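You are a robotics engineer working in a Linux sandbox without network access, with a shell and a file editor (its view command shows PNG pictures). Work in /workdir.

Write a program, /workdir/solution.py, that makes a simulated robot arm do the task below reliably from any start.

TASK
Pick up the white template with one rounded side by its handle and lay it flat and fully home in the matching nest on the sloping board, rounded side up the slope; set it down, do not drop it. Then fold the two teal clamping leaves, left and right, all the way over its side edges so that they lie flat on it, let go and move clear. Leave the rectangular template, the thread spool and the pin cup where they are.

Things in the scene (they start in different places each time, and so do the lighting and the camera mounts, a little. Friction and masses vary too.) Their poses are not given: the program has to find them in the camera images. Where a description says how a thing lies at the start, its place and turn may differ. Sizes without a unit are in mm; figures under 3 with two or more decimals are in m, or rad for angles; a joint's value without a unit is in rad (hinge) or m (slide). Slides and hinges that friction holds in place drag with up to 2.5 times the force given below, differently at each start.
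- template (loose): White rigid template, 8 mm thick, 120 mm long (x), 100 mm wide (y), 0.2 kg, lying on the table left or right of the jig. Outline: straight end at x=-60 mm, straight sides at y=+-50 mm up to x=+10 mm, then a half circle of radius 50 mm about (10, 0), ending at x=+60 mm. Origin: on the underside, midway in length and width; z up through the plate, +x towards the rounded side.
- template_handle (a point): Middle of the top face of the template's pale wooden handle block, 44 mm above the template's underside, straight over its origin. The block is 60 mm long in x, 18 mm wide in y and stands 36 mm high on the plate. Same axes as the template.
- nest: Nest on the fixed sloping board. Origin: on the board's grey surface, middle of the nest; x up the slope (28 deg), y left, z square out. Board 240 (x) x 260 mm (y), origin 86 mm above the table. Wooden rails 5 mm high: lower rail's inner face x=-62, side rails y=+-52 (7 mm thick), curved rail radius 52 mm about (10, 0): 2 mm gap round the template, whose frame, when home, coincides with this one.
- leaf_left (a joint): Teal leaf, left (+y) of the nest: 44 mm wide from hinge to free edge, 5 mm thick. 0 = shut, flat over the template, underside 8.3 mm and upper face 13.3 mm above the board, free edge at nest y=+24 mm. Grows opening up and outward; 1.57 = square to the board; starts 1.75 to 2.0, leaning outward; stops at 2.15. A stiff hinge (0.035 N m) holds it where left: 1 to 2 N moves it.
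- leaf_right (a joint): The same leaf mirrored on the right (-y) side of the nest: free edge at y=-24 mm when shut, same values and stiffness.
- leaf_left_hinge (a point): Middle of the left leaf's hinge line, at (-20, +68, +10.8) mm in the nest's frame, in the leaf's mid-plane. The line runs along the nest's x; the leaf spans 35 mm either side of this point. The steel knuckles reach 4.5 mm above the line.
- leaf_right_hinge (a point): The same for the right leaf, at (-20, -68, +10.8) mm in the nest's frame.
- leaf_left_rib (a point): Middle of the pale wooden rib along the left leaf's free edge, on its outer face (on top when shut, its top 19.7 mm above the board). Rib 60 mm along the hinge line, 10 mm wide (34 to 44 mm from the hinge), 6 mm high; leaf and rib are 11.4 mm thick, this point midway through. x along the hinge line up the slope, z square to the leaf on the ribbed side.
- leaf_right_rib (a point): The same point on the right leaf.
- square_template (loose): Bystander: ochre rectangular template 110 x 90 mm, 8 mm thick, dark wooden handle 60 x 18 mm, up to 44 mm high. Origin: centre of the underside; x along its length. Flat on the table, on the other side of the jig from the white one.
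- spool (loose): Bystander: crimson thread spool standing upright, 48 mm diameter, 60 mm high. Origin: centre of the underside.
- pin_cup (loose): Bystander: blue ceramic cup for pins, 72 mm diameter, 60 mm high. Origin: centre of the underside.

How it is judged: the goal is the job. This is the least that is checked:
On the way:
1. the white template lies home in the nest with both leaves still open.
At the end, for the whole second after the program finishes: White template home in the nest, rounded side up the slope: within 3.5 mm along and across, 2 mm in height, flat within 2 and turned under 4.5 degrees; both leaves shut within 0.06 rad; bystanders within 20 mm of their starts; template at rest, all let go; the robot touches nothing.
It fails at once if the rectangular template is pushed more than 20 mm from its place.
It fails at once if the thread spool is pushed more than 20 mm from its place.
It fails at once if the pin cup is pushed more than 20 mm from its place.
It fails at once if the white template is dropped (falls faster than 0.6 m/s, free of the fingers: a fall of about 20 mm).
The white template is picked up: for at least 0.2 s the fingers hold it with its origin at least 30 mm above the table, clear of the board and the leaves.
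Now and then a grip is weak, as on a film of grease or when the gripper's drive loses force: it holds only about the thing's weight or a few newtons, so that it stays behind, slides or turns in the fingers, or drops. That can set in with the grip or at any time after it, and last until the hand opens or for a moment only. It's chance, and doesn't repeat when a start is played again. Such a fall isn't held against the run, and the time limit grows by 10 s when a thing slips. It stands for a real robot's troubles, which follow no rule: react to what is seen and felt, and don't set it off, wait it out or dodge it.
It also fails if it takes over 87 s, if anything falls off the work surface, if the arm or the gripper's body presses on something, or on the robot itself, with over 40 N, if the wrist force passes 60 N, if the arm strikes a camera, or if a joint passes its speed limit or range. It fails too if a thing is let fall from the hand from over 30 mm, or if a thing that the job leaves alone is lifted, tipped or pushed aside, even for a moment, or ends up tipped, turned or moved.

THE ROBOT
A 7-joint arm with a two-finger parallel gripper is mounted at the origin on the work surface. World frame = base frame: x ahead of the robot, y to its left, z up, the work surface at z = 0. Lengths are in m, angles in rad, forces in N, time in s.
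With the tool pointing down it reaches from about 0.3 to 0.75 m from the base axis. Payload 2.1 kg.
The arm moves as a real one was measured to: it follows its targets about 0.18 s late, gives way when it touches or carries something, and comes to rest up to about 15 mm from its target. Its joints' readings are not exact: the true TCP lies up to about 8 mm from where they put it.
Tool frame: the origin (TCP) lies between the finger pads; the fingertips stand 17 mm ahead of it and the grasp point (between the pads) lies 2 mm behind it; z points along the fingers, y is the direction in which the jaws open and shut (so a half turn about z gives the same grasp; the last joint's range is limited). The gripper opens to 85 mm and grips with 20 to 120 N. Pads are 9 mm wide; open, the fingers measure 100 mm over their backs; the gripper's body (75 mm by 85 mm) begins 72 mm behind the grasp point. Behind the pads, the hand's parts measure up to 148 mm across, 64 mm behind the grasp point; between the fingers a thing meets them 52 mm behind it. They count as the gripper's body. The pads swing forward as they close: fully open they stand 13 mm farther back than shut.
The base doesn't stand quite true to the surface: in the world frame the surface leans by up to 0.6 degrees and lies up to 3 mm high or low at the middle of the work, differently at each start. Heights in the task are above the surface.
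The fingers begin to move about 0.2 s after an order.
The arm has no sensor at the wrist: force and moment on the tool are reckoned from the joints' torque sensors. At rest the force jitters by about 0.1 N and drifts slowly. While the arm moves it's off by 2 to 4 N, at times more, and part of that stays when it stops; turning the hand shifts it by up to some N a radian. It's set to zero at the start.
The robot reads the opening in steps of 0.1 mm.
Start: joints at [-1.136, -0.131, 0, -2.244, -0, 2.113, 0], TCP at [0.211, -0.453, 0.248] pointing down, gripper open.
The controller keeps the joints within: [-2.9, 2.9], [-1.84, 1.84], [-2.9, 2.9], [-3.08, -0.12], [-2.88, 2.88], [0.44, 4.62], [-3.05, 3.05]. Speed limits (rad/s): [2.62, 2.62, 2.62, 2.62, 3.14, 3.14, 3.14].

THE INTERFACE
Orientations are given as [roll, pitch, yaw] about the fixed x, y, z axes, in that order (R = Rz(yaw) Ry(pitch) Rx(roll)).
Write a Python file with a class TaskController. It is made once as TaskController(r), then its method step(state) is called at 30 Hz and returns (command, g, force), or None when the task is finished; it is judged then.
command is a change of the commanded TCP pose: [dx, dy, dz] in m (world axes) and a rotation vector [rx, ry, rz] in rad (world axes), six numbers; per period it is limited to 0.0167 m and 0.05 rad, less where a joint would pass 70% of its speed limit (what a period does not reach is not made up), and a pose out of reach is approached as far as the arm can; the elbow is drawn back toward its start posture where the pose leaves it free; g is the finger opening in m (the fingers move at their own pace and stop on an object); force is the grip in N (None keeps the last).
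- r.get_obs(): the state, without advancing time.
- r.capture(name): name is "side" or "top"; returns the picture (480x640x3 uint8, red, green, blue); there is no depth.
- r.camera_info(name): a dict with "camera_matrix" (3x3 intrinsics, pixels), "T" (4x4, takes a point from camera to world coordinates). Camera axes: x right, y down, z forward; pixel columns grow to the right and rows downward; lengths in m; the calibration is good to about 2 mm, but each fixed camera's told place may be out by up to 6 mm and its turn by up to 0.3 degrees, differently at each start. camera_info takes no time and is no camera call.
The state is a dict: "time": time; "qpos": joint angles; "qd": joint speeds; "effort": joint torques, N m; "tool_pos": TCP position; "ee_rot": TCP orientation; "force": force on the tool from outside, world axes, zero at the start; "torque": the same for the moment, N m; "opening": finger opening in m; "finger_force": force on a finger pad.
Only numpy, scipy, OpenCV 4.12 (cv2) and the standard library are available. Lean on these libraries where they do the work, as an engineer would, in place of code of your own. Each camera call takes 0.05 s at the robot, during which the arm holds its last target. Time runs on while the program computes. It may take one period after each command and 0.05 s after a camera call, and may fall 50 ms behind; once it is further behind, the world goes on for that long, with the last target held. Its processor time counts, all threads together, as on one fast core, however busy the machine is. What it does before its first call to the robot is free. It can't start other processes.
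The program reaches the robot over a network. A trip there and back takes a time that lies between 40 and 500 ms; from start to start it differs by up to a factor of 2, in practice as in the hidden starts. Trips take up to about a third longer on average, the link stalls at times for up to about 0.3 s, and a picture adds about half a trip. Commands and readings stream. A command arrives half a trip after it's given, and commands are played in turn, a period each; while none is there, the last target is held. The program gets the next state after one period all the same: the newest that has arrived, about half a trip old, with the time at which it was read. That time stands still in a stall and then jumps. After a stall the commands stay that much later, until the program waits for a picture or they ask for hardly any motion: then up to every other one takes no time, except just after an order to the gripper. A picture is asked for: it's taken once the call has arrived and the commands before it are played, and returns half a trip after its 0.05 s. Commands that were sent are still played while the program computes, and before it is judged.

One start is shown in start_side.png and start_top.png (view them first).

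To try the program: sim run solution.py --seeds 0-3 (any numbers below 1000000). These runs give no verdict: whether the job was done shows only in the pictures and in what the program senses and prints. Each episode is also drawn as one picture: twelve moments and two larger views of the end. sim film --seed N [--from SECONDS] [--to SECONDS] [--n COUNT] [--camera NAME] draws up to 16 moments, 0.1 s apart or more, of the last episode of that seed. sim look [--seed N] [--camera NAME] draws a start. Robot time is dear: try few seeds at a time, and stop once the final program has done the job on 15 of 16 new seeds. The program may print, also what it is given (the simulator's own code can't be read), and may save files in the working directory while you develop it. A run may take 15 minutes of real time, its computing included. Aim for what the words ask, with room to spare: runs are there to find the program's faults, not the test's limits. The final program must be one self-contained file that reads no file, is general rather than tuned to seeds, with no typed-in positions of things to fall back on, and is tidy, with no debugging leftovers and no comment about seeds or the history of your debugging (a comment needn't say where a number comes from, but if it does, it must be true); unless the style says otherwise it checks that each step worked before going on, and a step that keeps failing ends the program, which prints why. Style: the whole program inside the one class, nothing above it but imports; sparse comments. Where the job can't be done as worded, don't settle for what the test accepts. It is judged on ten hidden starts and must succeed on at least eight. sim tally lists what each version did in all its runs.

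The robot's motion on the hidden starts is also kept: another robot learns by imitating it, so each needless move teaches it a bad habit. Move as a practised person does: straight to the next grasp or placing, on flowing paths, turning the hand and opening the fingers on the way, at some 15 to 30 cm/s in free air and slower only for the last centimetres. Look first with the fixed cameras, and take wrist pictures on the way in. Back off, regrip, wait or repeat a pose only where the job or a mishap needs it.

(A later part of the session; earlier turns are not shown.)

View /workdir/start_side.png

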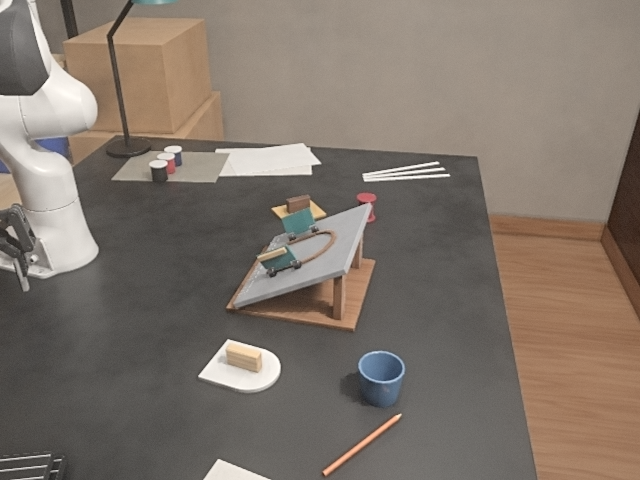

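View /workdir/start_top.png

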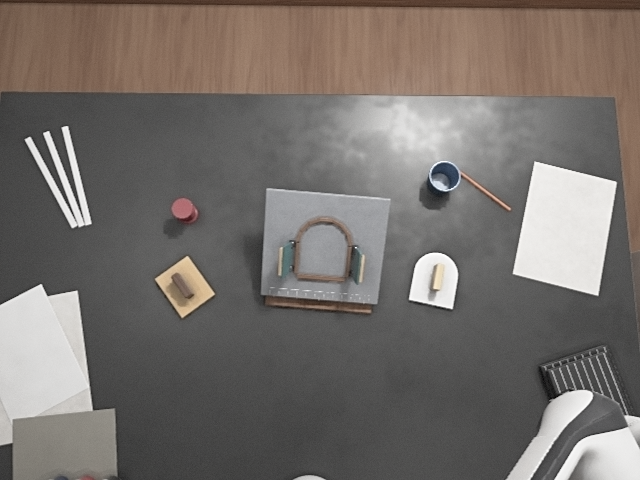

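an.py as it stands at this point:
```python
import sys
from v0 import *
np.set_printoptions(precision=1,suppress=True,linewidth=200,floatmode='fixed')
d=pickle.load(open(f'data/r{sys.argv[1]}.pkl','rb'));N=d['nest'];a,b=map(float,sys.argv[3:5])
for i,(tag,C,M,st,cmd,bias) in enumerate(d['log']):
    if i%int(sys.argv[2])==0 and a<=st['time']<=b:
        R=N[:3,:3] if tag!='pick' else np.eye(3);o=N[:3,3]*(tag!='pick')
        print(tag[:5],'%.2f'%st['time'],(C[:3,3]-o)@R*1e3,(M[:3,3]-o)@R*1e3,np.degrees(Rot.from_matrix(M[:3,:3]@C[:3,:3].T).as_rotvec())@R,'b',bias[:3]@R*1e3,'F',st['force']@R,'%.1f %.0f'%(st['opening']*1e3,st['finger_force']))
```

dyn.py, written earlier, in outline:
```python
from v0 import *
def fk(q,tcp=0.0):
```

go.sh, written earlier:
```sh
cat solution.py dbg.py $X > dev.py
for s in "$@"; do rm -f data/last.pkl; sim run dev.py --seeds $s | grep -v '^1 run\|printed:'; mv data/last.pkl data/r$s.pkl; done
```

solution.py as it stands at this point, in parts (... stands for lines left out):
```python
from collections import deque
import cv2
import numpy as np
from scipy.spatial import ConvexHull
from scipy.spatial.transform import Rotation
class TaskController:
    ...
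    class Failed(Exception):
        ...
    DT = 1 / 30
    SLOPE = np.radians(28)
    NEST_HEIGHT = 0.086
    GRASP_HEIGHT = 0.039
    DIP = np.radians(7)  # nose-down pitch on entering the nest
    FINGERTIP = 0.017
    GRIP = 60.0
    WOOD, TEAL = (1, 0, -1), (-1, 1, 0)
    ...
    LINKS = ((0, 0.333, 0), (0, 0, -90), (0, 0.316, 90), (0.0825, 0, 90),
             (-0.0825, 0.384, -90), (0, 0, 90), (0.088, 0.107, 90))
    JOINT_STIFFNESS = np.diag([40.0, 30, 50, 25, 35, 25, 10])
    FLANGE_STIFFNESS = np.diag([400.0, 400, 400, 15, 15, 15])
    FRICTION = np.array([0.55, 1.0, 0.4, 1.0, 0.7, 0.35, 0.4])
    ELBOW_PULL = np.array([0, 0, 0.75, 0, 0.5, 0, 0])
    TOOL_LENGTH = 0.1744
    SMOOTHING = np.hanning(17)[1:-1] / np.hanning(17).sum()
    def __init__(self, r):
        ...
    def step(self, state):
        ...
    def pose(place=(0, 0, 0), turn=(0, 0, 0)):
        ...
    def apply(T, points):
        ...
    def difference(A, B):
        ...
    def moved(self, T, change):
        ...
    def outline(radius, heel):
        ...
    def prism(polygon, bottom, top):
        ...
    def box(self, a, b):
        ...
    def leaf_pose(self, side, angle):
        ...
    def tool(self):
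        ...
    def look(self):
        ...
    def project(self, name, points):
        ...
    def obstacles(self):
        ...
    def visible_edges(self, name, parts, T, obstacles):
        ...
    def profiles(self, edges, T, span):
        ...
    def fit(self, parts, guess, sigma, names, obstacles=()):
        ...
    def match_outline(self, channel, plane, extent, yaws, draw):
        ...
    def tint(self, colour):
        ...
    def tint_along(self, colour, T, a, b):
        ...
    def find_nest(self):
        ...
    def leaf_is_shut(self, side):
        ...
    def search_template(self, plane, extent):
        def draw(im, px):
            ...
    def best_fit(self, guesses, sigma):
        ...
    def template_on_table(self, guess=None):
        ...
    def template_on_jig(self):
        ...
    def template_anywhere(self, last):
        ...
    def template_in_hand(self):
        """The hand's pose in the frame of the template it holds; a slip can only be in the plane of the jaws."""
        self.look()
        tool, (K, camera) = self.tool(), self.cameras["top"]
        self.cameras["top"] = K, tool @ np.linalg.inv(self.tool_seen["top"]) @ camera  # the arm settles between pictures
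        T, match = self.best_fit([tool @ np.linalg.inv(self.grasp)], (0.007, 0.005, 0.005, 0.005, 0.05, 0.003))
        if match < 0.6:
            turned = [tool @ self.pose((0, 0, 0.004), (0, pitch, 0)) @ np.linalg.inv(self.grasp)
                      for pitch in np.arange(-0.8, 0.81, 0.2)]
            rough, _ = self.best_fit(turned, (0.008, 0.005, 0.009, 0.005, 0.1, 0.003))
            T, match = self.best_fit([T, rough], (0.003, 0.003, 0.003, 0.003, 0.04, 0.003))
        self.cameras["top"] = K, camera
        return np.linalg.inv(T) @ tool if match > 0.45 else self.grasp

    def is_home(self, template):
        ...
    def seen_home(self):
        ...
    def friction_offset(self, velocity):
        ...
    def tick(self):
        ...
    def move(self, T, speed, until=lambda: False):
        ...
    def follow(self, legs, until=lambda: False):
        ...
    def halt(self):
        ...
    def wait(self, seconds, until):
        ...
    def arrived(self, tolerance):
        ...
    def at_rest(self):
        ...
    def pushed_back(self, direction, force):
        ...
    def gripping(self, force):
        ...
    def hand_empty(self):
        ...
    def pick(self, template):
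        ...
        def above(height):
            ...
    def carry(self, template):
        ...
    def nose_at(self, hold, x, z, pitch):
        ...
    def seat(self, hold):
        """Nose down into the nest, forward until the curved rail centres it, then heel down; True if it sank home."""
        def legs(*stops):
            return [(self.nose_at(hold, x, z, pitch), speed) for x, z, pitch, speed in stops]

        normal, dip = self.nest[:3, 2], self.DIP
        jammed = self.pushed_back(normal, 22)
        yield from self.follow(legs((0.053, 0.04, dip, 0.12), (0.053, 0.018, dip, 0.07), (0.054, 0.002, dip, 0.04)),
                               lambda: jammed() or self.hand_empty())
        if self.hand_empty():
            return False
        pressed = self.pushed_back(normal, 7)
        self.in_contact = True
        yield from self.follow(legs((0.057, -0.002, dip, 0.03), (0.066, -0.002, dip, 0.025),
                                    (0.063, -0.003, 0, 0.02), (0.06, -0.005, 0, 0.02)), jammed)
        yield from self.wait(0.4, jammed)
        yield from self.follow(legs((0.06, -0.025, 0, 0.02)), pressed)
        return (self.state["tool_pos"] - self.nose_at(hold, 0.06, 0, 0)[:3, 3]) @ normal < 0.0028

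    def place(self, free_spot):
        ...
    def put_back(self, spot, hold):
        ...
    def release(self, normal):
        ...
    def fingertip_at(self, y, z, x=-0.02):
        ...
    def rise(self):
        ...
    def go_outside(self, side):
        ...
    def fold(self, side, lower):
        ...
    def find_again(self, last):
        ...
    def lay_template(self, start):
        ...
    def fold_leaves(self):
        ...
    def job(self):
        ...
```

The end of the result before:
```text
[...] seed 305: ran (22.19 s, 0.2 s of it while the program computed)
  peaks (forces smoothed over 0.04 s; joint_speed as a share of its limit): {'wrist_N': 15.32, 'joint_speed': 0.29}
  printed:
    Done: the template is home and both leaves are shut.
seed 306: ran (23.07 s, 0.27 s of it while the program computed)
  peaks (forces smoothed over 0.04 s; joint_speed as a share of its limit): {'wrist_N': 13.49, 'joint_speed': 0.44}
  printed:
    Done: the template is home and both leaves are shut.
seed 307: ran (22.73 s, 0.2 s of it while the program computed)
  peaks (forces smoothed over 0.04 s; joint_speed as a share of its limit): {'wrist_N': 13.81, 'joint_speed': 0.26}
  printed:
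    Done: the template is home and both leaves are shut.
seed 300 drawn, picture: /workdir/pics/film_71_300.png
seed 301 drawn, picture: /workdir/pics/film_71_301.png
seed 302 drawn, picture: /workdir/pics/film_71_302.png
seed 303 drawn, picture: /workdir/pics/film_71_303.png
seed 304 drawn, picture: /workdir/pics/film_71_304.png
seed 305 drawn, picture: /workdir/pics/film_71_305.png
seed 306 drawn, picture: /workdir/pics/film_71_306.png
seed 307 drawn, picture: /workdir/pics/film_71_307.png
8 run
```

```bash
cd /workdir; bash go.sh 301; python an.py 301 4 6 13; python - <<'E'
from dyn import *
d=pickle.load(open('data/r301.pkl','rb'));print(d['nest'])
for tag,C,M,st,cmd,b in d['log'][::12]:
    print(tag,'%.1f'%st['time'],st['qpos'],abs(st['qd']).max().round(2),np.linalg.svd(fk(st['qpos'],.174)[1])[1][-1].round(3))
E
```

View /workdir/pics/film_71_301.png

```text
seed 301: ran (23.47 s, 0.23 s of it while the program computed)
  peaks (forces smoothed over 0.04 s; joint_speed as a share of its limit): {'wrist_N': 14.36, 'joint_speed': 0.49}
    0.4   table [418.9 252.6  -0.1   0.0  -0.0 -47.4] 0.90
    5.7 pick True [ 2.0  1.1 -0.5  0.2 -0.6 -0.3] 0.01606 45
    8.3 carry True 0.015476 60
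    8.8   fit 1 [-21.6  -0.4  87.7   0.4   0.2   0.3] 0.74
    11.5 seat True hold [-8.4 -2.7  5.0  0.0  1.8 -0.0] fk [ 2.2 -0.6  1.5  0.2  0.6 -0.3] [-0.9 -1.3  6.8]
    13.9   fit 1 [-2.2  0.2  0.8  0.4  0.7 -0.1] 0.77
    16.4 fold True [-23.0  34.4  18.6]
    19.8 fold True [-18.9 -28.0  18.8]
    22.0   fit 1 [-2.2 -0.0  0.6  0.0  0.7  0.1] 0.79
    22.0   leaf [ 0.4  0.3  0.2 -0.7 -0.0  0.0] 0.77
    22.0   leaf [ 0.5  0.3  0.1 -1.0 -0.0  0.0] 0.76
    22.0   leaf [-0.5  0.5  0.1 -0.5  0.0 -0.0] 0.89
    22.0   leaf [-0.4  0.5  0.1 -0.8  0.0 -0.0] 0.89
    Done: the template is home and both leaves are shut.
seed 301 drawn, picture: /workdir/pics/film_72_301.png
carry 6.03 [-125.9  283.3   40.4] [-135.3  282.3   18.4] [-0.5 -0.5 -0.0] b [ 4.4  3.1 -1.8] F [-0.3  0.1 -0.2] 15.5 61
carry 6.16 [-114.6  283.2   61.4] [-136.0  282.3   19.5] [-0.4 -0.1 -0.1] b [ 4.2  3.3 -1.6] F [-0.6  0.4 -2.6] 15.5 60
carry 6.29 [-102.6  280.6   81.8] [-135.3  282.0   25.5] [-0.6  1.0 -1.2] b [ 4.2  3.5 -1.7] F [-1.5 -0.3 -3.6] 15.5 60
carry 6.42 [-90.8 271.8  96.0] [-127.1  281.8   40.2] [-1.5  3.0 -5.0] b [ 4.4  3.6 -1.6] F [-1.5  0.2 -3.1] 15.5 60
carry 6.56 [-79.2 258.4 105.6] [-113.0  280.7   61.3] [ -2.8   5.3 -10.2] b [ 4.3  3.7 -1.6] F [-1.1  1.1 -3.3] 15.5 60
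carry 6.69 [-67.6 244.1 114.4] [-97.7 277.5  81.9] [ -3.3   6.9 -14.2] b [ 4.2  3.9 -1.5] F [-0.8  0.4 -2.7] 15.5 60
carry 6.83 [-56.7 227.9 122.3] [-81.5 269.1  96.2] [ -3.3   7.3 -15.9] b [ 3.8  3.8 -1.2] F [-0.4  0.6 -2.1] 15.5 60
carry 6.96 [-47.9 204.2 126.4] [-67.5 255.9 105.1] [ -3.3   7.3 -15.9] b [ 3.4  3.5 -0.8] F [-0.6  0.2 -1.8] 15.5 60
carry 7.09 [-41.3 173.2 126.8] [-56.2 240.4 111.9] [ -3.1   7.1 -15.0] b [ 2.7  3.4 -0.5] F [-0.9  1.0 -2.6] 15.5 60
carry 7.22 [-35.2 140.2 126.3] [-46.4 220.6 117.4] [ -2.9   6.7 -14.2] b [ 2.2  3.5 -0.1] F [-1.0  0.7 -2.3] 15.5 60
carry 7.36 [-29.2 107.2 125.8] [-38.8 193.6 120.5] [ -2.8   6.5 -13.8] b [1.9 3.4 0.2] F [ 0.8  1.2 -2.2] 15.5 60
carry 7.49 [-23.1  74.2 125.2] [-33.3 160.5 121.0] [ -2.7   6.5 -13.8] b [1.6 3.2 0.5] F [-0.1 -1.0 -2.1] 15.5 60
carry 7.62 [-17.1  41.5 124.7] [-28.6 125.3 120.4] [ -2.7   6.4 -13.7] b [1.5 3.1 0.7] F [ 1.2 -0.0 -2.3] 15.5 60
carry 7.76 [-12.2  14.4 124.2] [-24.1  89.7 120.1] [ -2.9   6.0 -12.4] b [1.4 3.1 0.9] F [ 1.4  0.9 -2.1] 15.5 60
carry 7.89 [ -9.9   1.8 124.0] [-20.0  56.2 120.8] [-2.4  4.8 -9.3] b [1.3 3.2 1.1] F [ 0.5  0.3 -3.5] 15.5 60
carry 8.03 [ -9.6  -0.0 124.0] [-16.5  27.0 123.2] [-1.0  2.9 -5.6] b [1.4 3.2 1.2] F [ 2.4  0.2 -2.9] 15.5 60
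carry 8.16 [ -9.6  -0.0 124.0] [-15.2   6.3 125.4] [-0.0  1.4 -2.9] b [1.7 3.3 1.2] F [ 0.6 -1.1 -2.8] 15.5 60
seat 8.29 [ -9.6   0.0 123.9] [-14.2   2.2 122.0] [0.4 0.7 0.4] b [2.6 3.7 1.1] F [ 1.8 -0.3 -3.2] 15.5 60
seat 8.94 [ -9.0   0.1 122.3] [-14.2   2.2 122.0] [0.4 0.4 0.4] b [3.5 3.6 1.5] F [ 1.0 -1.2 -2.3] 15.5 60
seat 9.07 [ -6.4   0.6 114.4] [-14.2   2.2 122.0] [ 0.4 -1.0  0.4] b [4.5 3.4 1.9] F [ 0.9 -1.4 -2.3] 15.5 60
seat 9.21 [ -1.7   1.5 100.2] [-13.9   3.1 121.7] [ 0.4 -3.4  0.5] b [5.5 2.9 2.2] F [ 0.3 -2.1 -1.8] 15.5 60
seat 9.34 [ 2.6  2.3 85.5] [-11.0   4.8 119.4] [ 0.5 -5.3  0.6] b [6.1 2.2 2.4] F [-0.3 -2.7 -1.4] 15.5 60
seat 9.47 [ 4.6  2.7 73.4] [ -6.8   6.8 112.4] [ 0.6 -4.9  0.5] b [6.4 1.4 2.4] F [ 0.2 -1.6 -1.3] 15.5 60
seat 9.61 [ 4.9  2.8 63.8] [ -1.5   7.9 100.3] [ 0.6 -3.0  0.4] b [6.4 0.7 2.4] F [ 1.6 -0.4 -0.6] 15.5 60
seat 9.74 [ 5.1  2.8 56.2] [ 3.7  7.8 85.4] [ 0.5 -1.5  0.4] b [ 6.3 -0.0  2.3] F [ 1.5 -1.1 -1.5] 15.5 60
seat 9.88 [ 5.4  2.8 50.4] [ 5.4  6.2 71.3] [ 0.4 -0.6  0.6] b [ 6.2 -0.5  2.4] F [ 1.0 -0.2 -1.4] 15.5 60
seat 10.01 [ 5.9  2.8 45.3] [ 5.3  4.3 60.4] [ 0.2 -0.2  0.7] b [ 6.2 -0.5  2.4] F [ 0.8 -1.2 -2.1] 15.5 60
seat 10.14 [ 7.4  2.8 41.2] [ 5.3  2.9 53.0] [ 0.0 -0.1  0.7] b [ 6.2 -0.5  2.4] F [-0.8 -1.2 -2.3] 15.5 60
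seat 10.28 [ 9.9  2.8 39.0] [ 5.9  2.3 47.8] [-0.0 -0.0  0.8] b [ 6.2 -0.5  2.4] F [-0.5  0.1 -2.2] 15.5 60
seat 10.41 [13.0  2.8 38.4] [ 7.0  2.2 43.7] [-0.0 -0.1  0.9] b [ 6.2 -0.5  2.4] F [ 0.1  0.4 -1.5] 15.5 60
seat 10.54 [15.7  2.8 38.2] [ 8.8  2.1 40.9] [-0.0  0.1  0.9] b [ 6.2 -0.5  2.4] F [-1.4  0.6  3.5] 15.5 61
seat 10.68 [16.4  2.8 37.3] [12.7  1.7 41.4] [-0.2  0.7  0.5] b [ 6.2 -0.5  2.4] F [ 0.3 -1.0 -2.0] 15.5 60
seat 10.81 [15.0  2.8 35.7] [13.7  1.9 41.1] [-0.1  2.4  0.3] b [ 6.2 -0.5  2.4] F [-1.7 -0.8  2.6] 15.5 61
seat 10.94 [13.2  2.8 33.9] [13.7  2.0 40.9] [-0.1  4.1  0.2] b [ 6.2 -0.5  2.4] F [-3.1 -1.2  4.1] 15.5 61
seat 11.07 [11.2  2.8 32.2] [13.0  2.1 40.0] [ 0.1  4.9 -0.2] b [ 6.2 -0.5  2.4] F [-2.8 -1.9  4.9] 15.5 61
seat 11.21 [ 9.2  2.8 30.5] [11.9  2.3 38.4] [ 0.2  4.1 -0.4] b [ 6.2 -0.5  2.4] F [-2.9 -1.8  5.1] 15.5 61
seat 11.34 [ 7.8  2.8 29.5] [10.7  1.9 36.8] [ 0.3  2.4 -0.4] b [ 6.2 -0.5  2.4] F [-2.5 -2.4  5.6] 15.5 61
seat 11.47 [ 7.3  2.8 29.3] [ 9.9  2.0 35.7] [ 0.2  0.9 -0.3] b [ 6.2 -0.5  2.4] F [-1.0 -1.3  6.1] 15.5 61
relea 11.61 [ 7.3  2.8 29.6] [ 9.8  2.0 35.7] [ 0.1  0.1 -0.3] b [ 6.2 -0.5  2.4] F [ 0.2 -0.8  7.2] 15.5 61
relea 11.74 [ 7.3  2.8 31.2] [ 9.8  2.0 35.7] [ 0.0 -0.0 -0.2] b [ 6.2 -0.5  2.4] F [ 0.9 -0.8  7.1] 15.5 61
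relea 11.88 [ 7.3  2.8 33.1] [ 9.7  2.0 35.6] [ 0.0 -0.0 -0.2] b [ 6.2 -0.5  2.4] F [ 2.5 -1.6 -0.9] 19.1 0
go_ou 12.01 [ 7.5  2.7 34.0] [ 9.8  2.2 35.6] [ 0.0 -0.2 -0.2] b [ 6.2 -0.5  2.4] F [ 2.7 -1.1 -1.0] 39.0 0
go_ou 12.14 [ 8.7  2.4 38.4] [ 9.9  2.4 35.6] [ 0.0 -0.8 -0.2] b [ 6.2 -0.5  2.4] F [ 2.6 -1.3 -1.1] 42.0 0
go_ou 12.28 [10.0  2.2 52.2] [ 9.9  2.6 35.6] [ 0.0 -1.6 -0.1] b [ 6.1 -0.5  2.3] F [ 2.5 -1.3 -1.0] 42.0 0
go_ou 12.41 [ 8.9  4.5 70.7] [10.6  3.2 36.4] [-0.0 -1.7  0.0] b [ 5.6 -0.6  2.4] F [ 2.4 -0.9 -1.7] 42.0 0
go_ou 12.54 [ 1.9 15.9 84.2] [11.9  5.3 41.8] [ 0.0 -1.1  0.2] b [ 5.2 -0.9  2.4] F [ 1.5 -1.2 -2.5] 42.0 0
go_ou 12.68 [-9.1 36.8 91.0] [15.8  6.1 55.6] [ 0.1 -0.6  0.3] b [ 4.8 -1.2  2.4] F [ 3.2 -1.7 -1.8] 42.0 0
go_ou 12.81 [-16.0  61.6  93.2] [17.6  9.2 73.1] [ 0.1 -0.6  0.2] b [ 4.1 -1.6  2.5] F [ 2.8 -1.9 -1.7] 42.0 0
go_ou 12.94 [-17.5  87.4  92.4] [10.8 20.5 86.0] [-0.1 -0.7  0.1] b [ 3.4 -1.9  2.3] F [ 3.1 -2.3 -1.6] 33.6 0
[[ 0.86 -0.22 -0.46  0.61]
 [ 0.19  0.98 -0.1   0.  ]
 [ 0.47  0.    0.88  0.09]
 [ 0.    0.    0.    1.  ]]
pick 0.0 [-1.14 -0.13  0.   -2.24 -0.    2.11 -0.  ] 0.0 0.208
pick 1.0 [-1.14 -0.13  0.   -2.24 -0.    2.11  0.  ] 0.04 0.208
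pick 1.4 [-1.08 -0.23  0.06 -2.37  0.01  2.11  0.07] 0.52 0.216
pick 1.8 [-0.96 -0.42  0.15 -2.57  0.08  2.11  0.19] 0.43 0.217
pick 2.2 [-0.79 -0.56  0.25 -2.69  0.17  2.08  0.34] 0.5 0.202
pick 2.6 [-0.58 -0.6   0.36 -2.73  0.28  2.08  0.53] 0.52 0.19
pick 3.0 [-0.39 -0.54  0.46 -2.71  0.35  2.14  0.72] 0.5 0.184
pick 3.4 [-0.24 -0.33  0.55 -2.57  0.35  2.22  0.93] 0.58 0.179
pick 3.8 [-0.13 -0.08  0.58 -2.45  0.23  2.34  1.12] 0.68 0.163
pick 4.2 [-0.03  0.14  0.52 -2.42  0.12  2.49  1.21] 0.35 0.163
pick 4.6 [ 0.04  0.22  0.44 -2.42  0.1   2.58  1.22] 0.18 0.174
pick 5.0 [ 0.09  0.26  0.4  -2.42  0.09  2.61  1.22] 0.07 0.179
pick 5.4 [ 0.13  0.26  0.36 -2.41  0.09  2.61  1.22] 0.1 0.185
carry 5.8 [ 0.16  0.25  0.32 -2.4   0.1   2.61  1.22] 0.1 0.19
carry 6.2 [ 0.19  0.25  0.3  -2.4   0.12  2.6   1.2 ] 0.13 0.195
carry 6.6 [ 0.21  0.14  0.27 -2.39  0.16  2.47  1.18] 0.46 0.201
carry 7.0 [ 0.23  0.    0.23 -2.39  0.09  2.41  0.99] 0.68 0.207
carry 7.4 [ 0.23 -0.09  0.12 -2.45  0.    2.5   0.66] 1.01 0.216
carry 7.8 [ 0.19 -0.13 -0.04 -2.53 -0.01  2.65  0.19] 1.25 0.221
carry 8.2 [ 0.18 -0.13 -0.21 -2.54  0.17  2.75 -0.34] 0.82 0.159
seat 9.1 [ 0.18 -0.12 -0.22 -2.54  0.2   2.78 -0.43] 0.0 0.15
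seat 9.5 [ 0.18 -0.07 -0.19 -2.49  0.19  2.74 -0.41] 0.38 0.165
seat 9.9 [ 0.15  0.09 -0.16 -2.35  0.17  2.68 -0.37] 0.31 0.194
seat 10.3 [ 0.12  0.16 -0.12 -2.31  0.17  2.71 -0.37] 0.1 0.199
seat 10.7 [ 0.11  0.19 -0.11 -2.28  0.17  2.71 -0.36] 0.08 0.202
seat 11.1 [ 0.08  0.19 -0.08 -2.29  0.18  2.73 -0.37] 0.3 0.201
seat 11.5 [ 0.02  0.18 -0.01 -2.36  0.3   2.88 -0.47] 0.26 0.146
release 11.9 [ 0.01  0.18  0.01 -2.37  0.31  2.91 -0.49] 0.01 0.136
go_outside 12.3 [ 0.01  0.18  0.01 -2.37  0.31  2.91 -0.49] 0.01 0.136
go_outside 12.7 [ 0.01  0.12  0.   -2.37  0.24  2.83 -0.43] 0.35 0.159
go_outside 13.1 [ 0.03 -0.02  0.03 -2.49  0.15  2.8  -0.29] 0.58 0.17
fold 14.0 [ 0.09 -0.06  0.11 -2.56  0.04  2.84 -0.06] 0.0 0.156
fold 14.4 [ 0.09 -0.05  0.11 -2.56  0.04  2.84 -0.06] 0.05 0.155
fold 14.8 [ 0.09  0.02  0.1  -2.54  0.03  2.91 -0.05] 0.21 0.132
fold 15.2 [ 0.07  0.03  0.07 -2.53  0.1   2.9  -0.17] 0.34 0.136
fold 15.6 [ 0.03  0.06  0.05 -2.51  0.18  2.9  -0.3 ] 0.23 0.136
fold 16.0 [ 0.02  0.11  0.05 -2.48  0.21  2.92 -0.35] 0.11 0.131
go_outside 16.4 [ 0.01  0.14  0.05 -2.47  0.21  2.94 -0.36] 0.02 0.127
go_outside 16.8 [ 0.01  0.14  0.05 -2.47  0.22  2.94 -0.36] 0.02 0.127
go_outside 17.2 [ 0.01  0.07  0.04 -2.49  0.22  2.9  -0.36] 0.4 0.136
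fold 17.6 [-0.03 -0.01 -0.03 -2.49  0.26  2.8  -0.49] 0.57 0.161
fold 18.0 [-0.12  0.05 -0.08 -2.4   0.35  2.75 -0.7 ] 0.4 0.17
fold 18.4 [-0.14  0.16 -0.06 -2.34  0.4   2.78 -0.76] 0.12 0.165
fold 18.8 [-0.11  0.14 -0.03 -2.37  0.37  2.81 -0.69] 0.25 0.159
fold 19.2 [-0.07  0.13  0.   -2.41  0.35  2.85 -0.62] 0.11 0.148
fold 19.6 [-0.07  0.16  0.02 -2.41  0.35  2.88 -0.6 ] 0.08 0.14
fold 20.0 [-0.09  0.18  0.05 -2.4   0.35  2.89 -0.6 ] 0.04 0.139
fold 20.4 [-0.09  0.17  0.05 -2.4   0.35  2.89 -0.6 ] 0.06 0.141
fold 20.8 [-0.1   0.03  0.03 -2.46  0.32  2.8  -0.58] 0.62 0.161
fold 21.2 [-0.12 -0.23 -0.01 -2.65  0.31  2.72 -0.6 ] 0.45 0.183
```

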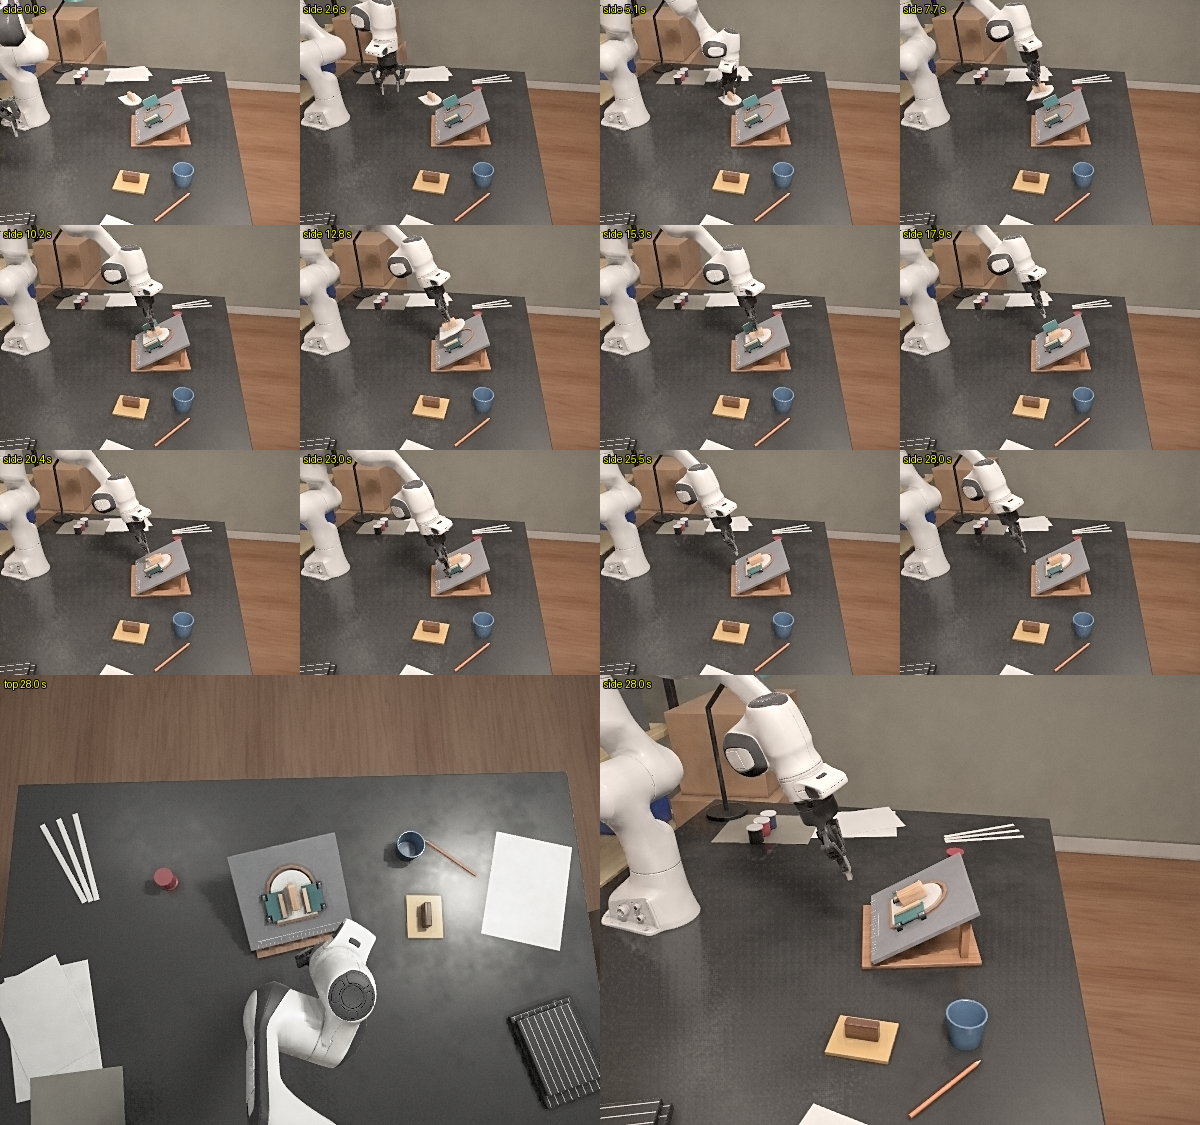

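```bash
cd /workdir; python - <<'E'
s=open('solution.py').read()
def rep(a,b):
    global s
    assert a in s,a
    s=s.replace(a,b)
rep("""        return (self.state["tool_pos"] - self.nose_at(hold, 0.06, 0, 0)[:3, 3]) @ normal < 0.0028
""","""        home = self.nose_at(hold, 0.06, 0, 0)[:3, 3]
        return (yield from self.wait(0.7, lambda: (self.state["tool_pos"] - home) @ normal < 0.0028))
""")
rep("""        self.cameras["top"] = K, tool @ np.linalg.inv(self.tool_seen["top"]) @ camera  # the arm settles between pictures
""","""        settling = tool @ np.linalg.inv(self.tool_seen["top"])  # the arm's creep between the two pictures
        self.cameras["top"] = K, settling @ camera
""")
open('solution.py','w').write(s)
E
md5sum solution.py; sim run solution.py --seeds 400-407 | grep -v 'printed:'; sim run solution.py --seeds 408-415 | grep -v 'printed:'
```

```text
c4e071305c7c17bb3e8d822200e1a2c4  solution.py
seed 400: ran (21.09 s, 0.34 s of it while the program computed)
  peaks (forces smoothed over 0.04 s; joint_speed as a share of its limit): {'wrist_N': 16.44, 'joint_speed': 0.28}
    Done: the template is home and both leaves are shut.
seed 401: ran (23.64 s, 0.26 s of it while the program computed)
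  peaks (forces smoothed over 0.04 s; joint_speed as a share of its limit): {'wrist_N': 14.15, 'joint_speed': 0.25}
    Done: the template is home and both leaves are shut.
seed 402: ran (23.16 s, 0.3 s of it while the program computed)
  peaks (forces smoothed over 0.04 s; joint_speed as a share of its limit): {'wrist_N': 13.93, 'joint_speed': 0.27}
    Done: the template is home and both leaves are shut.
seed 403: ran (23.25 s, 0.31 s of it while the program computed)
  peaks (forces smoothed over 0.04 s; joint_speed as a share of its limit): {'wrist_N': 14.88, 'joint_speed': 0.28}
    Done: the template is home and both leaves are shut.
seed 404: ran (21.12 s, 0.41 s of it while the program computed)
  peaks (forces smoothed over 0.04 s; joint_speed as a share of its limit): {'wrist_N': 15.5, 'joint_speed': 0.31}
    Done: the template is home and both leaves are shut.
seed 405: ran (22.89 s, 0.42 s of it while the program computed)
  peaks (forces smoothed over 0.04 s; joint_speed as a share of its limit): {'wrist_N': 14.82, 'joint_speed': 0.28}
    Done: the template is home and both leaves are shut.
seed 406: ran (22.72 s, 0.45 s of it while the program computed)
  peaks (forces smoothed over 0.04 s; joint_speed as a share of its limit): {'wrist_N': 15.88, 'joint_speed': 0.33}
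    Done: the template is home and both leaves are shut.
seed 407: ran (22.12 s, 0.34 s of it while the program computed)
  peaks (forces smoothed over 0.04 s; joint_speed as a share of its limit): {'wrist_N': 15.9, 'joint_speed': 0.32}
    Done: the template is home and both leaves are shut.
seed 400 drawn, picture: /workdir/pics/film_80_400.png
seed 401 drawn, picture: /workdir/pics/film_80_401.png
seed 402 drawn, picture: /workdir/pics/film_80_402.png
seed 403 drawn, picture: /workdir/pics/film_80_403.png
seed 404 drawn, picture: /workdir/pics/film_80_404.png
seed 405 drawn, picture: /workdir/pics/film_80_405.png
seed 406 drawn, picture: /workdir/pics/film_80_406.png
seed 407 drawn, picture: /workdir/pics/film_80_407.png
8 run
seed 408: ran (24.12 s, 0.21 s of it while the program computed)
  peaks (forces smoothed over 0.04 s; joint_speed as a share of its limit): {'wrist_N': 14.15, 'joint_speed': 0.27}
    Done: the template is home and both leaves are shut.
seed 409: ran (23.06 s, 0.39 s of it while the program computed)
  peaks (forces smoothed over 0.04 s; joint_speed as a share of its limit): {'wrist_N': 15.59, 'joint_speed': 0.29}
    Done: the template is home and both leaves are shut.
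seed 410: ran (21.61 s, 0.23 s of it while the program computed)
  peaks (forces smoothed over 0.04 s; joint_speed as a share of its limit): {'wrist_N': 15.01, 'joint_speed': 0.29}
    Done: the template is home and both leaves are shut.
seed 411: ran (23.62 s, 0.26 s of it while the program computed)
  peaks (forces smoothed over 0.04 s; joint_speed as a share of its limit): {'wrist_N': 15.73, 'joint_speed': 0.3}
    Done: the template is home and both leaves are shut.
seed 412: ran (29.42 s, 0.33 s of it while the program computed)
  peaks (forces smoothed over 0.04 s; joint_speed as a share of its limit): {'wrist_N': 15.28, 'joint_speed': 0.29}
    A leaf is not shut yet.
    Done: the template is home and both leaves are shut.
seed 413: ran (23.19 s, 0.22 s of it while the program computed)
  peaks (forces smoothed over 0.04 s; joint_speed as a share of its limit): {'wrist_N': 13.2, 'joint_speed': 0.28}
    Done: the template is home and both leaves are shut.
seed 414: ran (21.27 s, 0.23 s of it while the program computed)
  peaks (forces smoothed over 0.04 s; joint_speed as a share of its limit): {'wrist_N': 17.56, 'joint_speed': 0.31}
    Done: the template is home and both leaves are shut.
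seed 415: ran (24.68 s, 0.32 s of it while the program computed)
  peaks (forces smoothed over 0.04 s; joint_speed as a share of its limit): {'wrist_N': 15.12, 'joint_speed': 0.44}
    Done: the template is home and both leaves are shut.
seed 408 drawn, picture: /workdir/pics/film_88_408.png
seed 409 drawn, picture: /workdir/pics/film_88_409.png
seed 410 drawn, picture: /workdir/pics/film_88_410.png
seed 411 drawn, picture: /workdir/pics/film_88_411.png
seed 412 drawn, picture: /workdir/pics/film_88_412.png
seed 413 drawn, picture: /workdir/pics/film_88_413.png
seed 414 drawn, picture: /workdir/pics/film_88_414.png
seed 415 drawn, picture: /workdir/pics/film_88_415.png
8 run
```

```bash
cd /workdir; python - <<'E'
import cv2,glob,numpy as np
t=[]
for s in range(400,416):
    im=cv2.imread(glob.glob(f'pics/film_8*_{s}.png')[0]);a=im[675+130:675+330,130:470];b=im[675+150:675+350,600+200:600+420]
    x=cv2.resize(np.hstack([a,b]),None,fx=1.15,fy=1.15,interpolation=cv2.INTER_CUBIC);cv2.putText(x,str(s),(3,16),0,.6,(0,255,255),1);t.append(x)
t+=[t[0]*0]*2
cv2.imwrite('z.png',np.vstack([np.hstack(t[i:i+3]) for i in range(0,18,3)]))
E
sim film --seed 412 --from 14 --to 29 --n 16 --camera top; sim tally | tail -30
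```

View /workdir/z.png

View /workdir/pics/film_88_412.png

```text
picture: /workdir/pics/part_3_412.png
versions 1-9: 54 runs
version 10, dev.py: 1 runs, on seeds 4; peak wrist force 4 N, highest fall 56 mm, largest shift of a thing to be left alone 0 mm
version 11, dev.py: 1 runs, on seeds 7; peak wrist force 27 N, highest fall 8 mm, largest shift of a thing to be left alone 0 mm
version 12, dev.py: 1 runs, on seeds 11; peak wrist force 16 N, highest fall 21 mm, largest shift of a thing to be left alone 0 mm
version 13, dev.py: 1 runs, on seeds 7; peak wrist force 15 N, highest fall 0 mm, largest shift of a thing to be left alone 0 mm
version 14, dev.py: 1 runs, on seeds 7; peak wrist force 18 N, highest fall 7 mm, largest shift of a thing to be left alone 0 mm
version 15, dev.py: 1 runs, on seeds 4; peak wrist force 14 N, highest fall 74 mm, largest shift of a thing to be left alone 0 mm
version 16, dev.py: 1 runs, on seeds 9; peak wrist force 15 N, highest fall 0 mm, largest shift of a thing to be left alone 0 mm
version 17, dev.py: 1 runs, on seeds 2; peak wrist force 16 N, highest fall 0 mm, largest shift of a thing to be left alone 0 mm
version 18, dev.py: 1 runs, on seeds 119; peak wrist force 13 N, highest fall 0 mm, largest shift of a thing to be left alone 0 mm
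version 19, solution.py: 8 runs, on seeds 300-307; peak wrist force 16 N, highest fall 0 mm, largest shift of a thing to be left alone 0 mm
version 20, dev.py: 1 runs, on seeds 301; peak wrist force 14 N, highest fall 0 mm, largest shift of a thing to be left alone 0 mm
version 21, solution.py as it stands: 16 runs, on seeds 400-415; peak wrist force 18 N, highest fall 0 mm, largest shift of a thing to be left alone 0 mm
```

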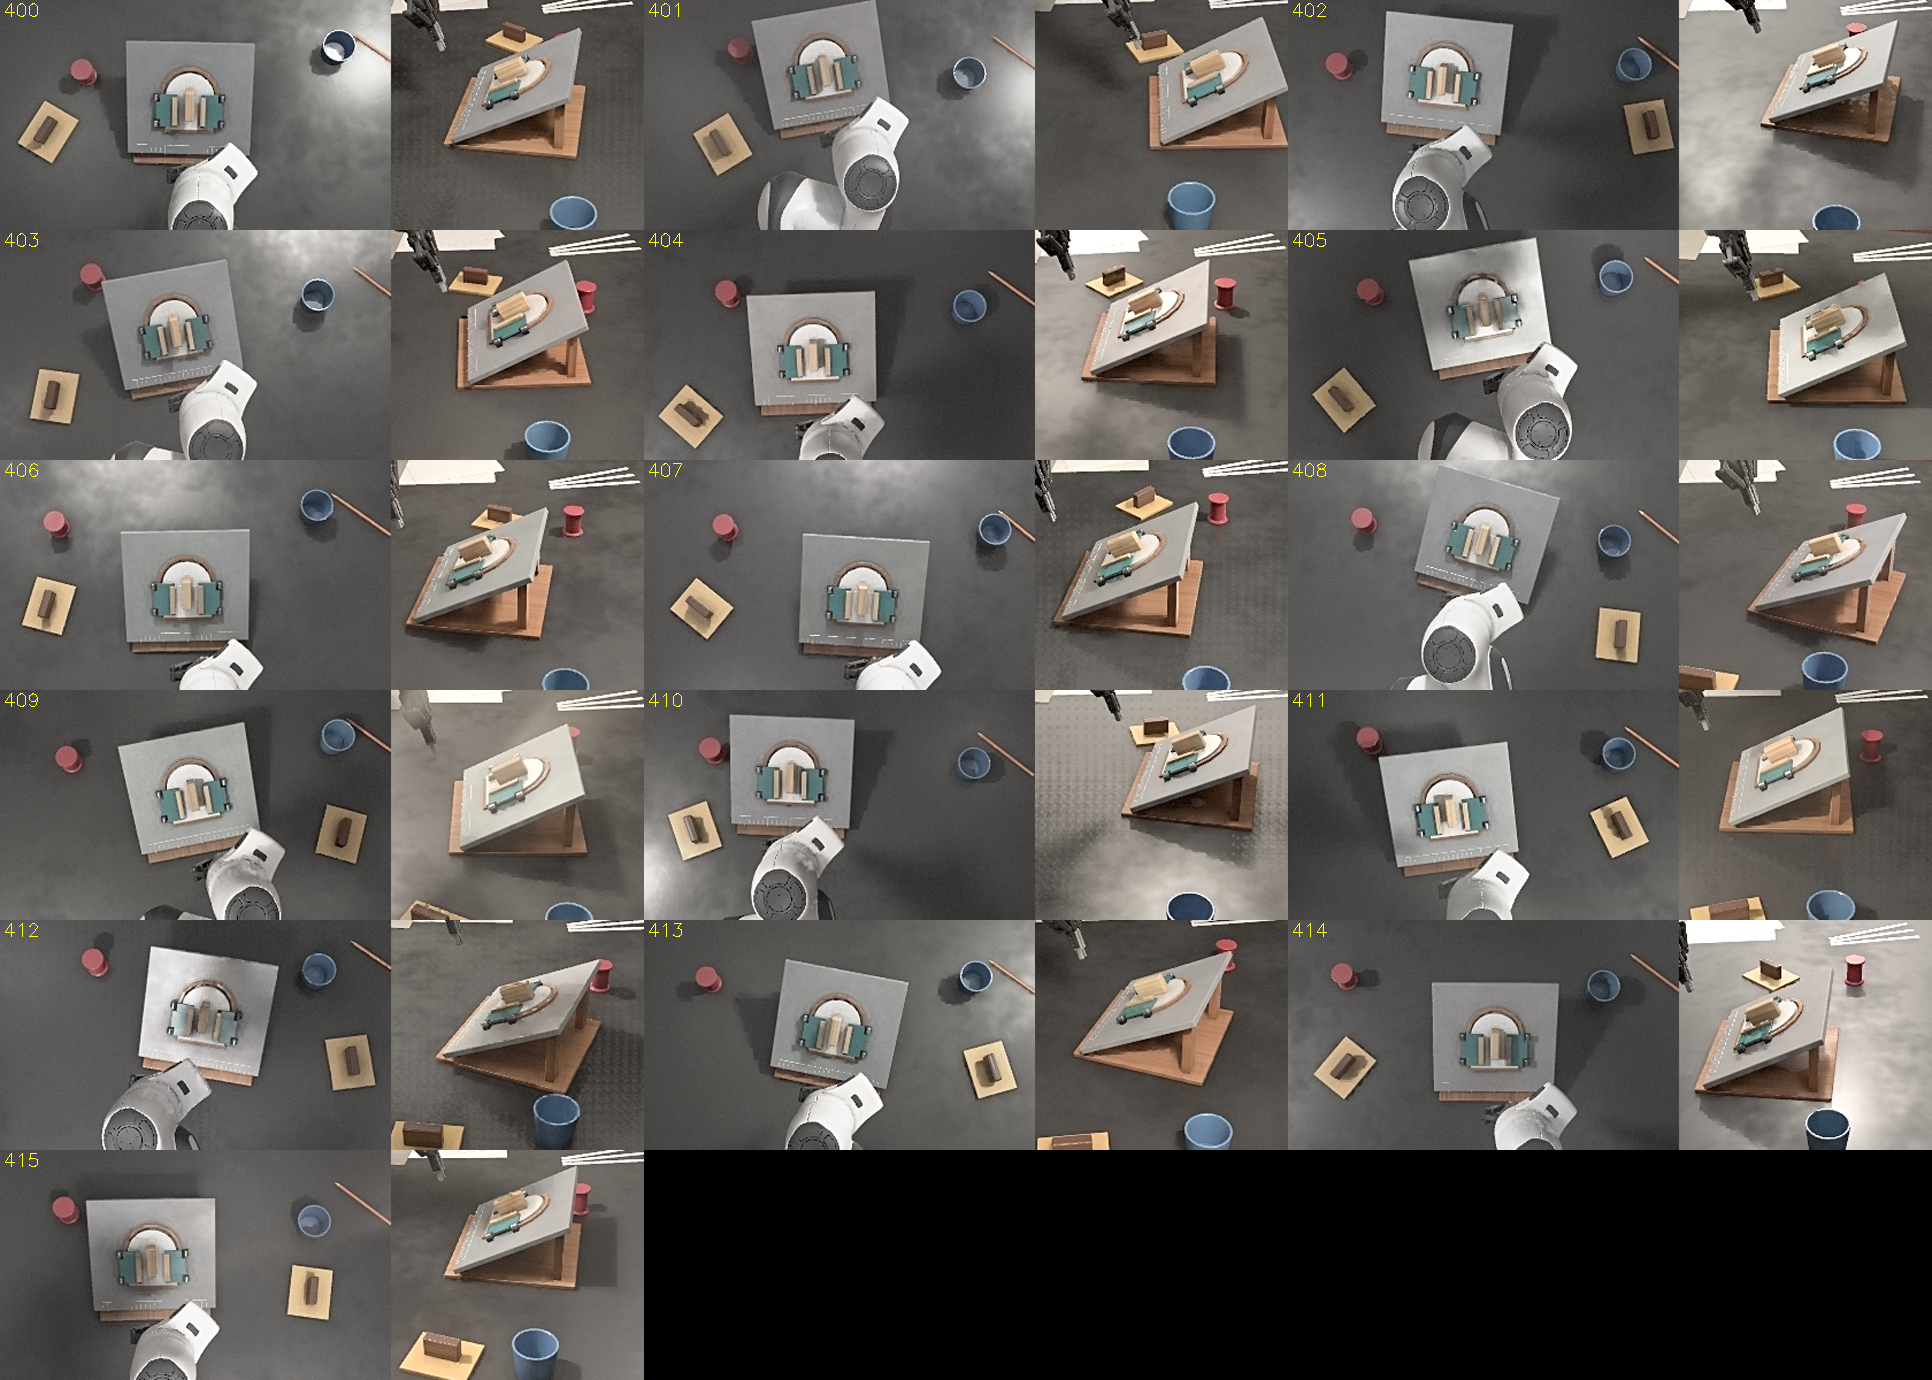

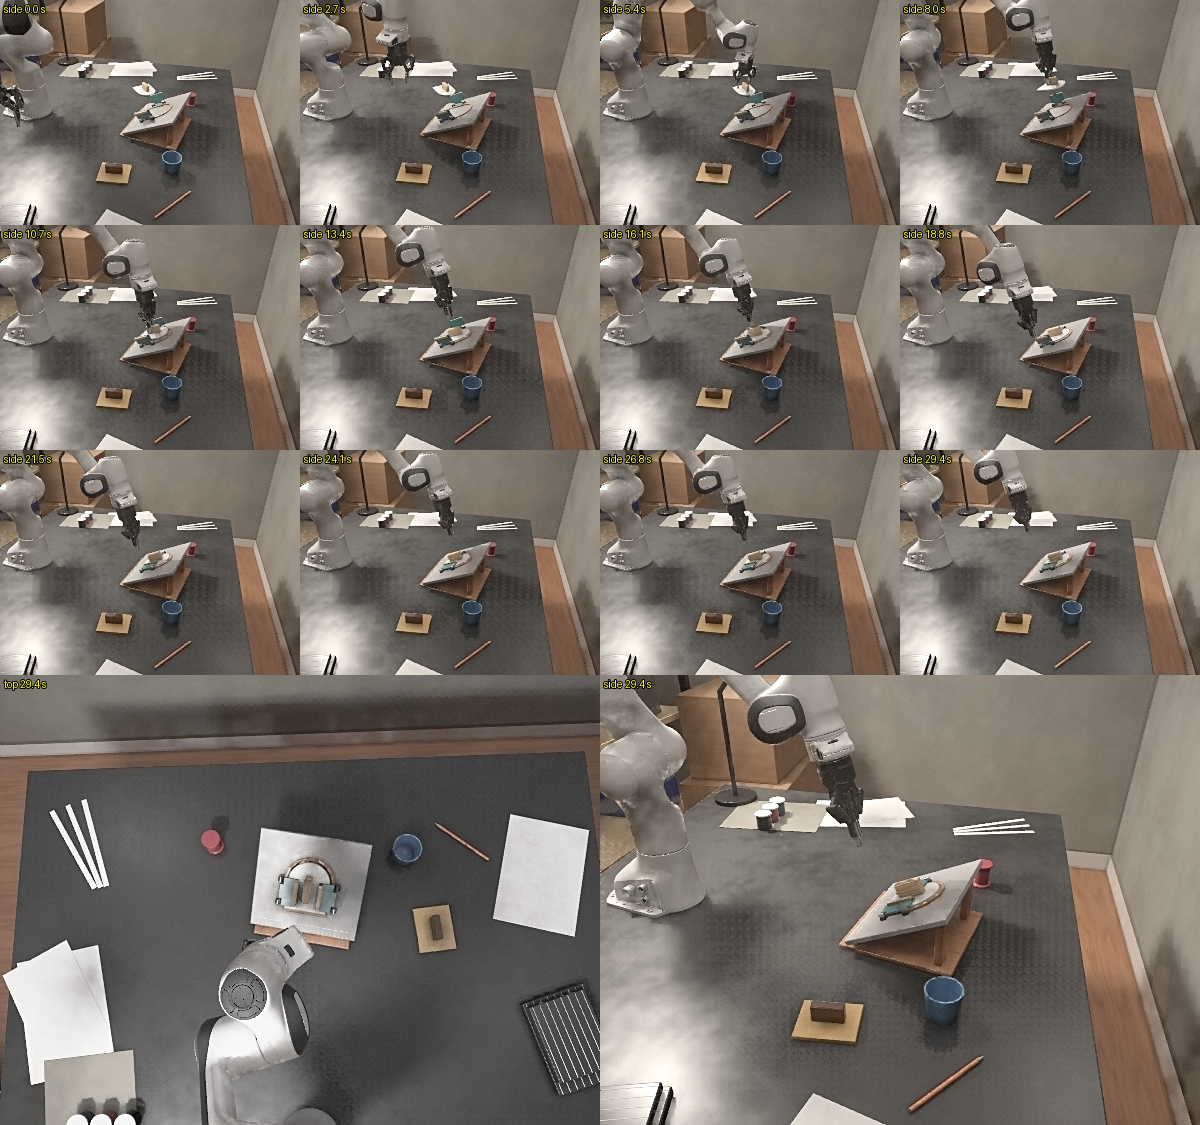

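View /workdir/pics/part_3_412.png

```bash
cd /workdir; md5sum solution.py; grep -n "#" solution.py; grep -nE "open\(|seed|pickle" solution.py; mkdir -p dev; mv an.py cap.py dbg.py dev.py dyn.py e1*.py f_*.py go.sh lv.py mont.py p.py pv.py t[lsv]*.py v[01].py z.png m_*.png data dev/; ls
```

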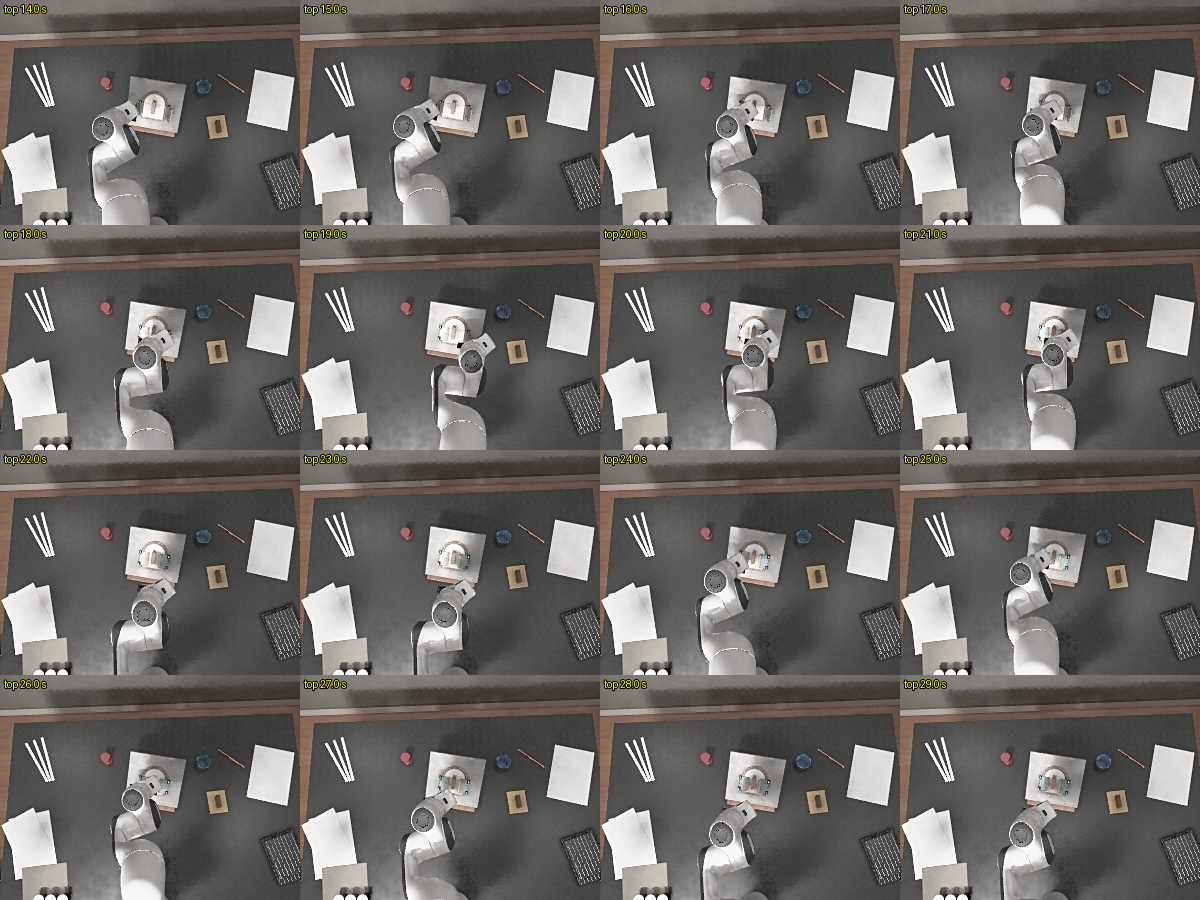

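```text
c4e071305c7c17bb3e8d822200e1a2c4  solution.py
19:    DIP = np.radians(7)  # nose-down pitch on entering the nest
24:    # Arm model: modified DH (a, d, alpha), joint and flange stiffness, joint friction.
51:        self.leaf_angles = {1: 1.87, -1: 1.87}  # by side: +1 left, -1 right
67:    # ---- geometry ----
120:    # ---- vision ----
165:            light = (colours.clip(0) / 255) ** 2.2  # bright edges spread less in linear light
252:        # Re-seat both cameras on the board, so that they agree with each other about the nest.
310:        settling = tool @ np.linalg.inv(self.tool_seen["top"])  # the arm's creep between the two pictures
333:    # ---- motion ----
359:            # The lag varies, so the error is taken to the nearest pose of the recent path.
418:    # ---- the job ----
493:            self.across = hold[1, 3]  # the jaws centre the handle, so this is the arm's own error across the nest
620:        # Square to the board the wrist would be near singular, and upright it would hide the nest from above.
dev
pics
solution.py
start_side.png
start_top.png
```

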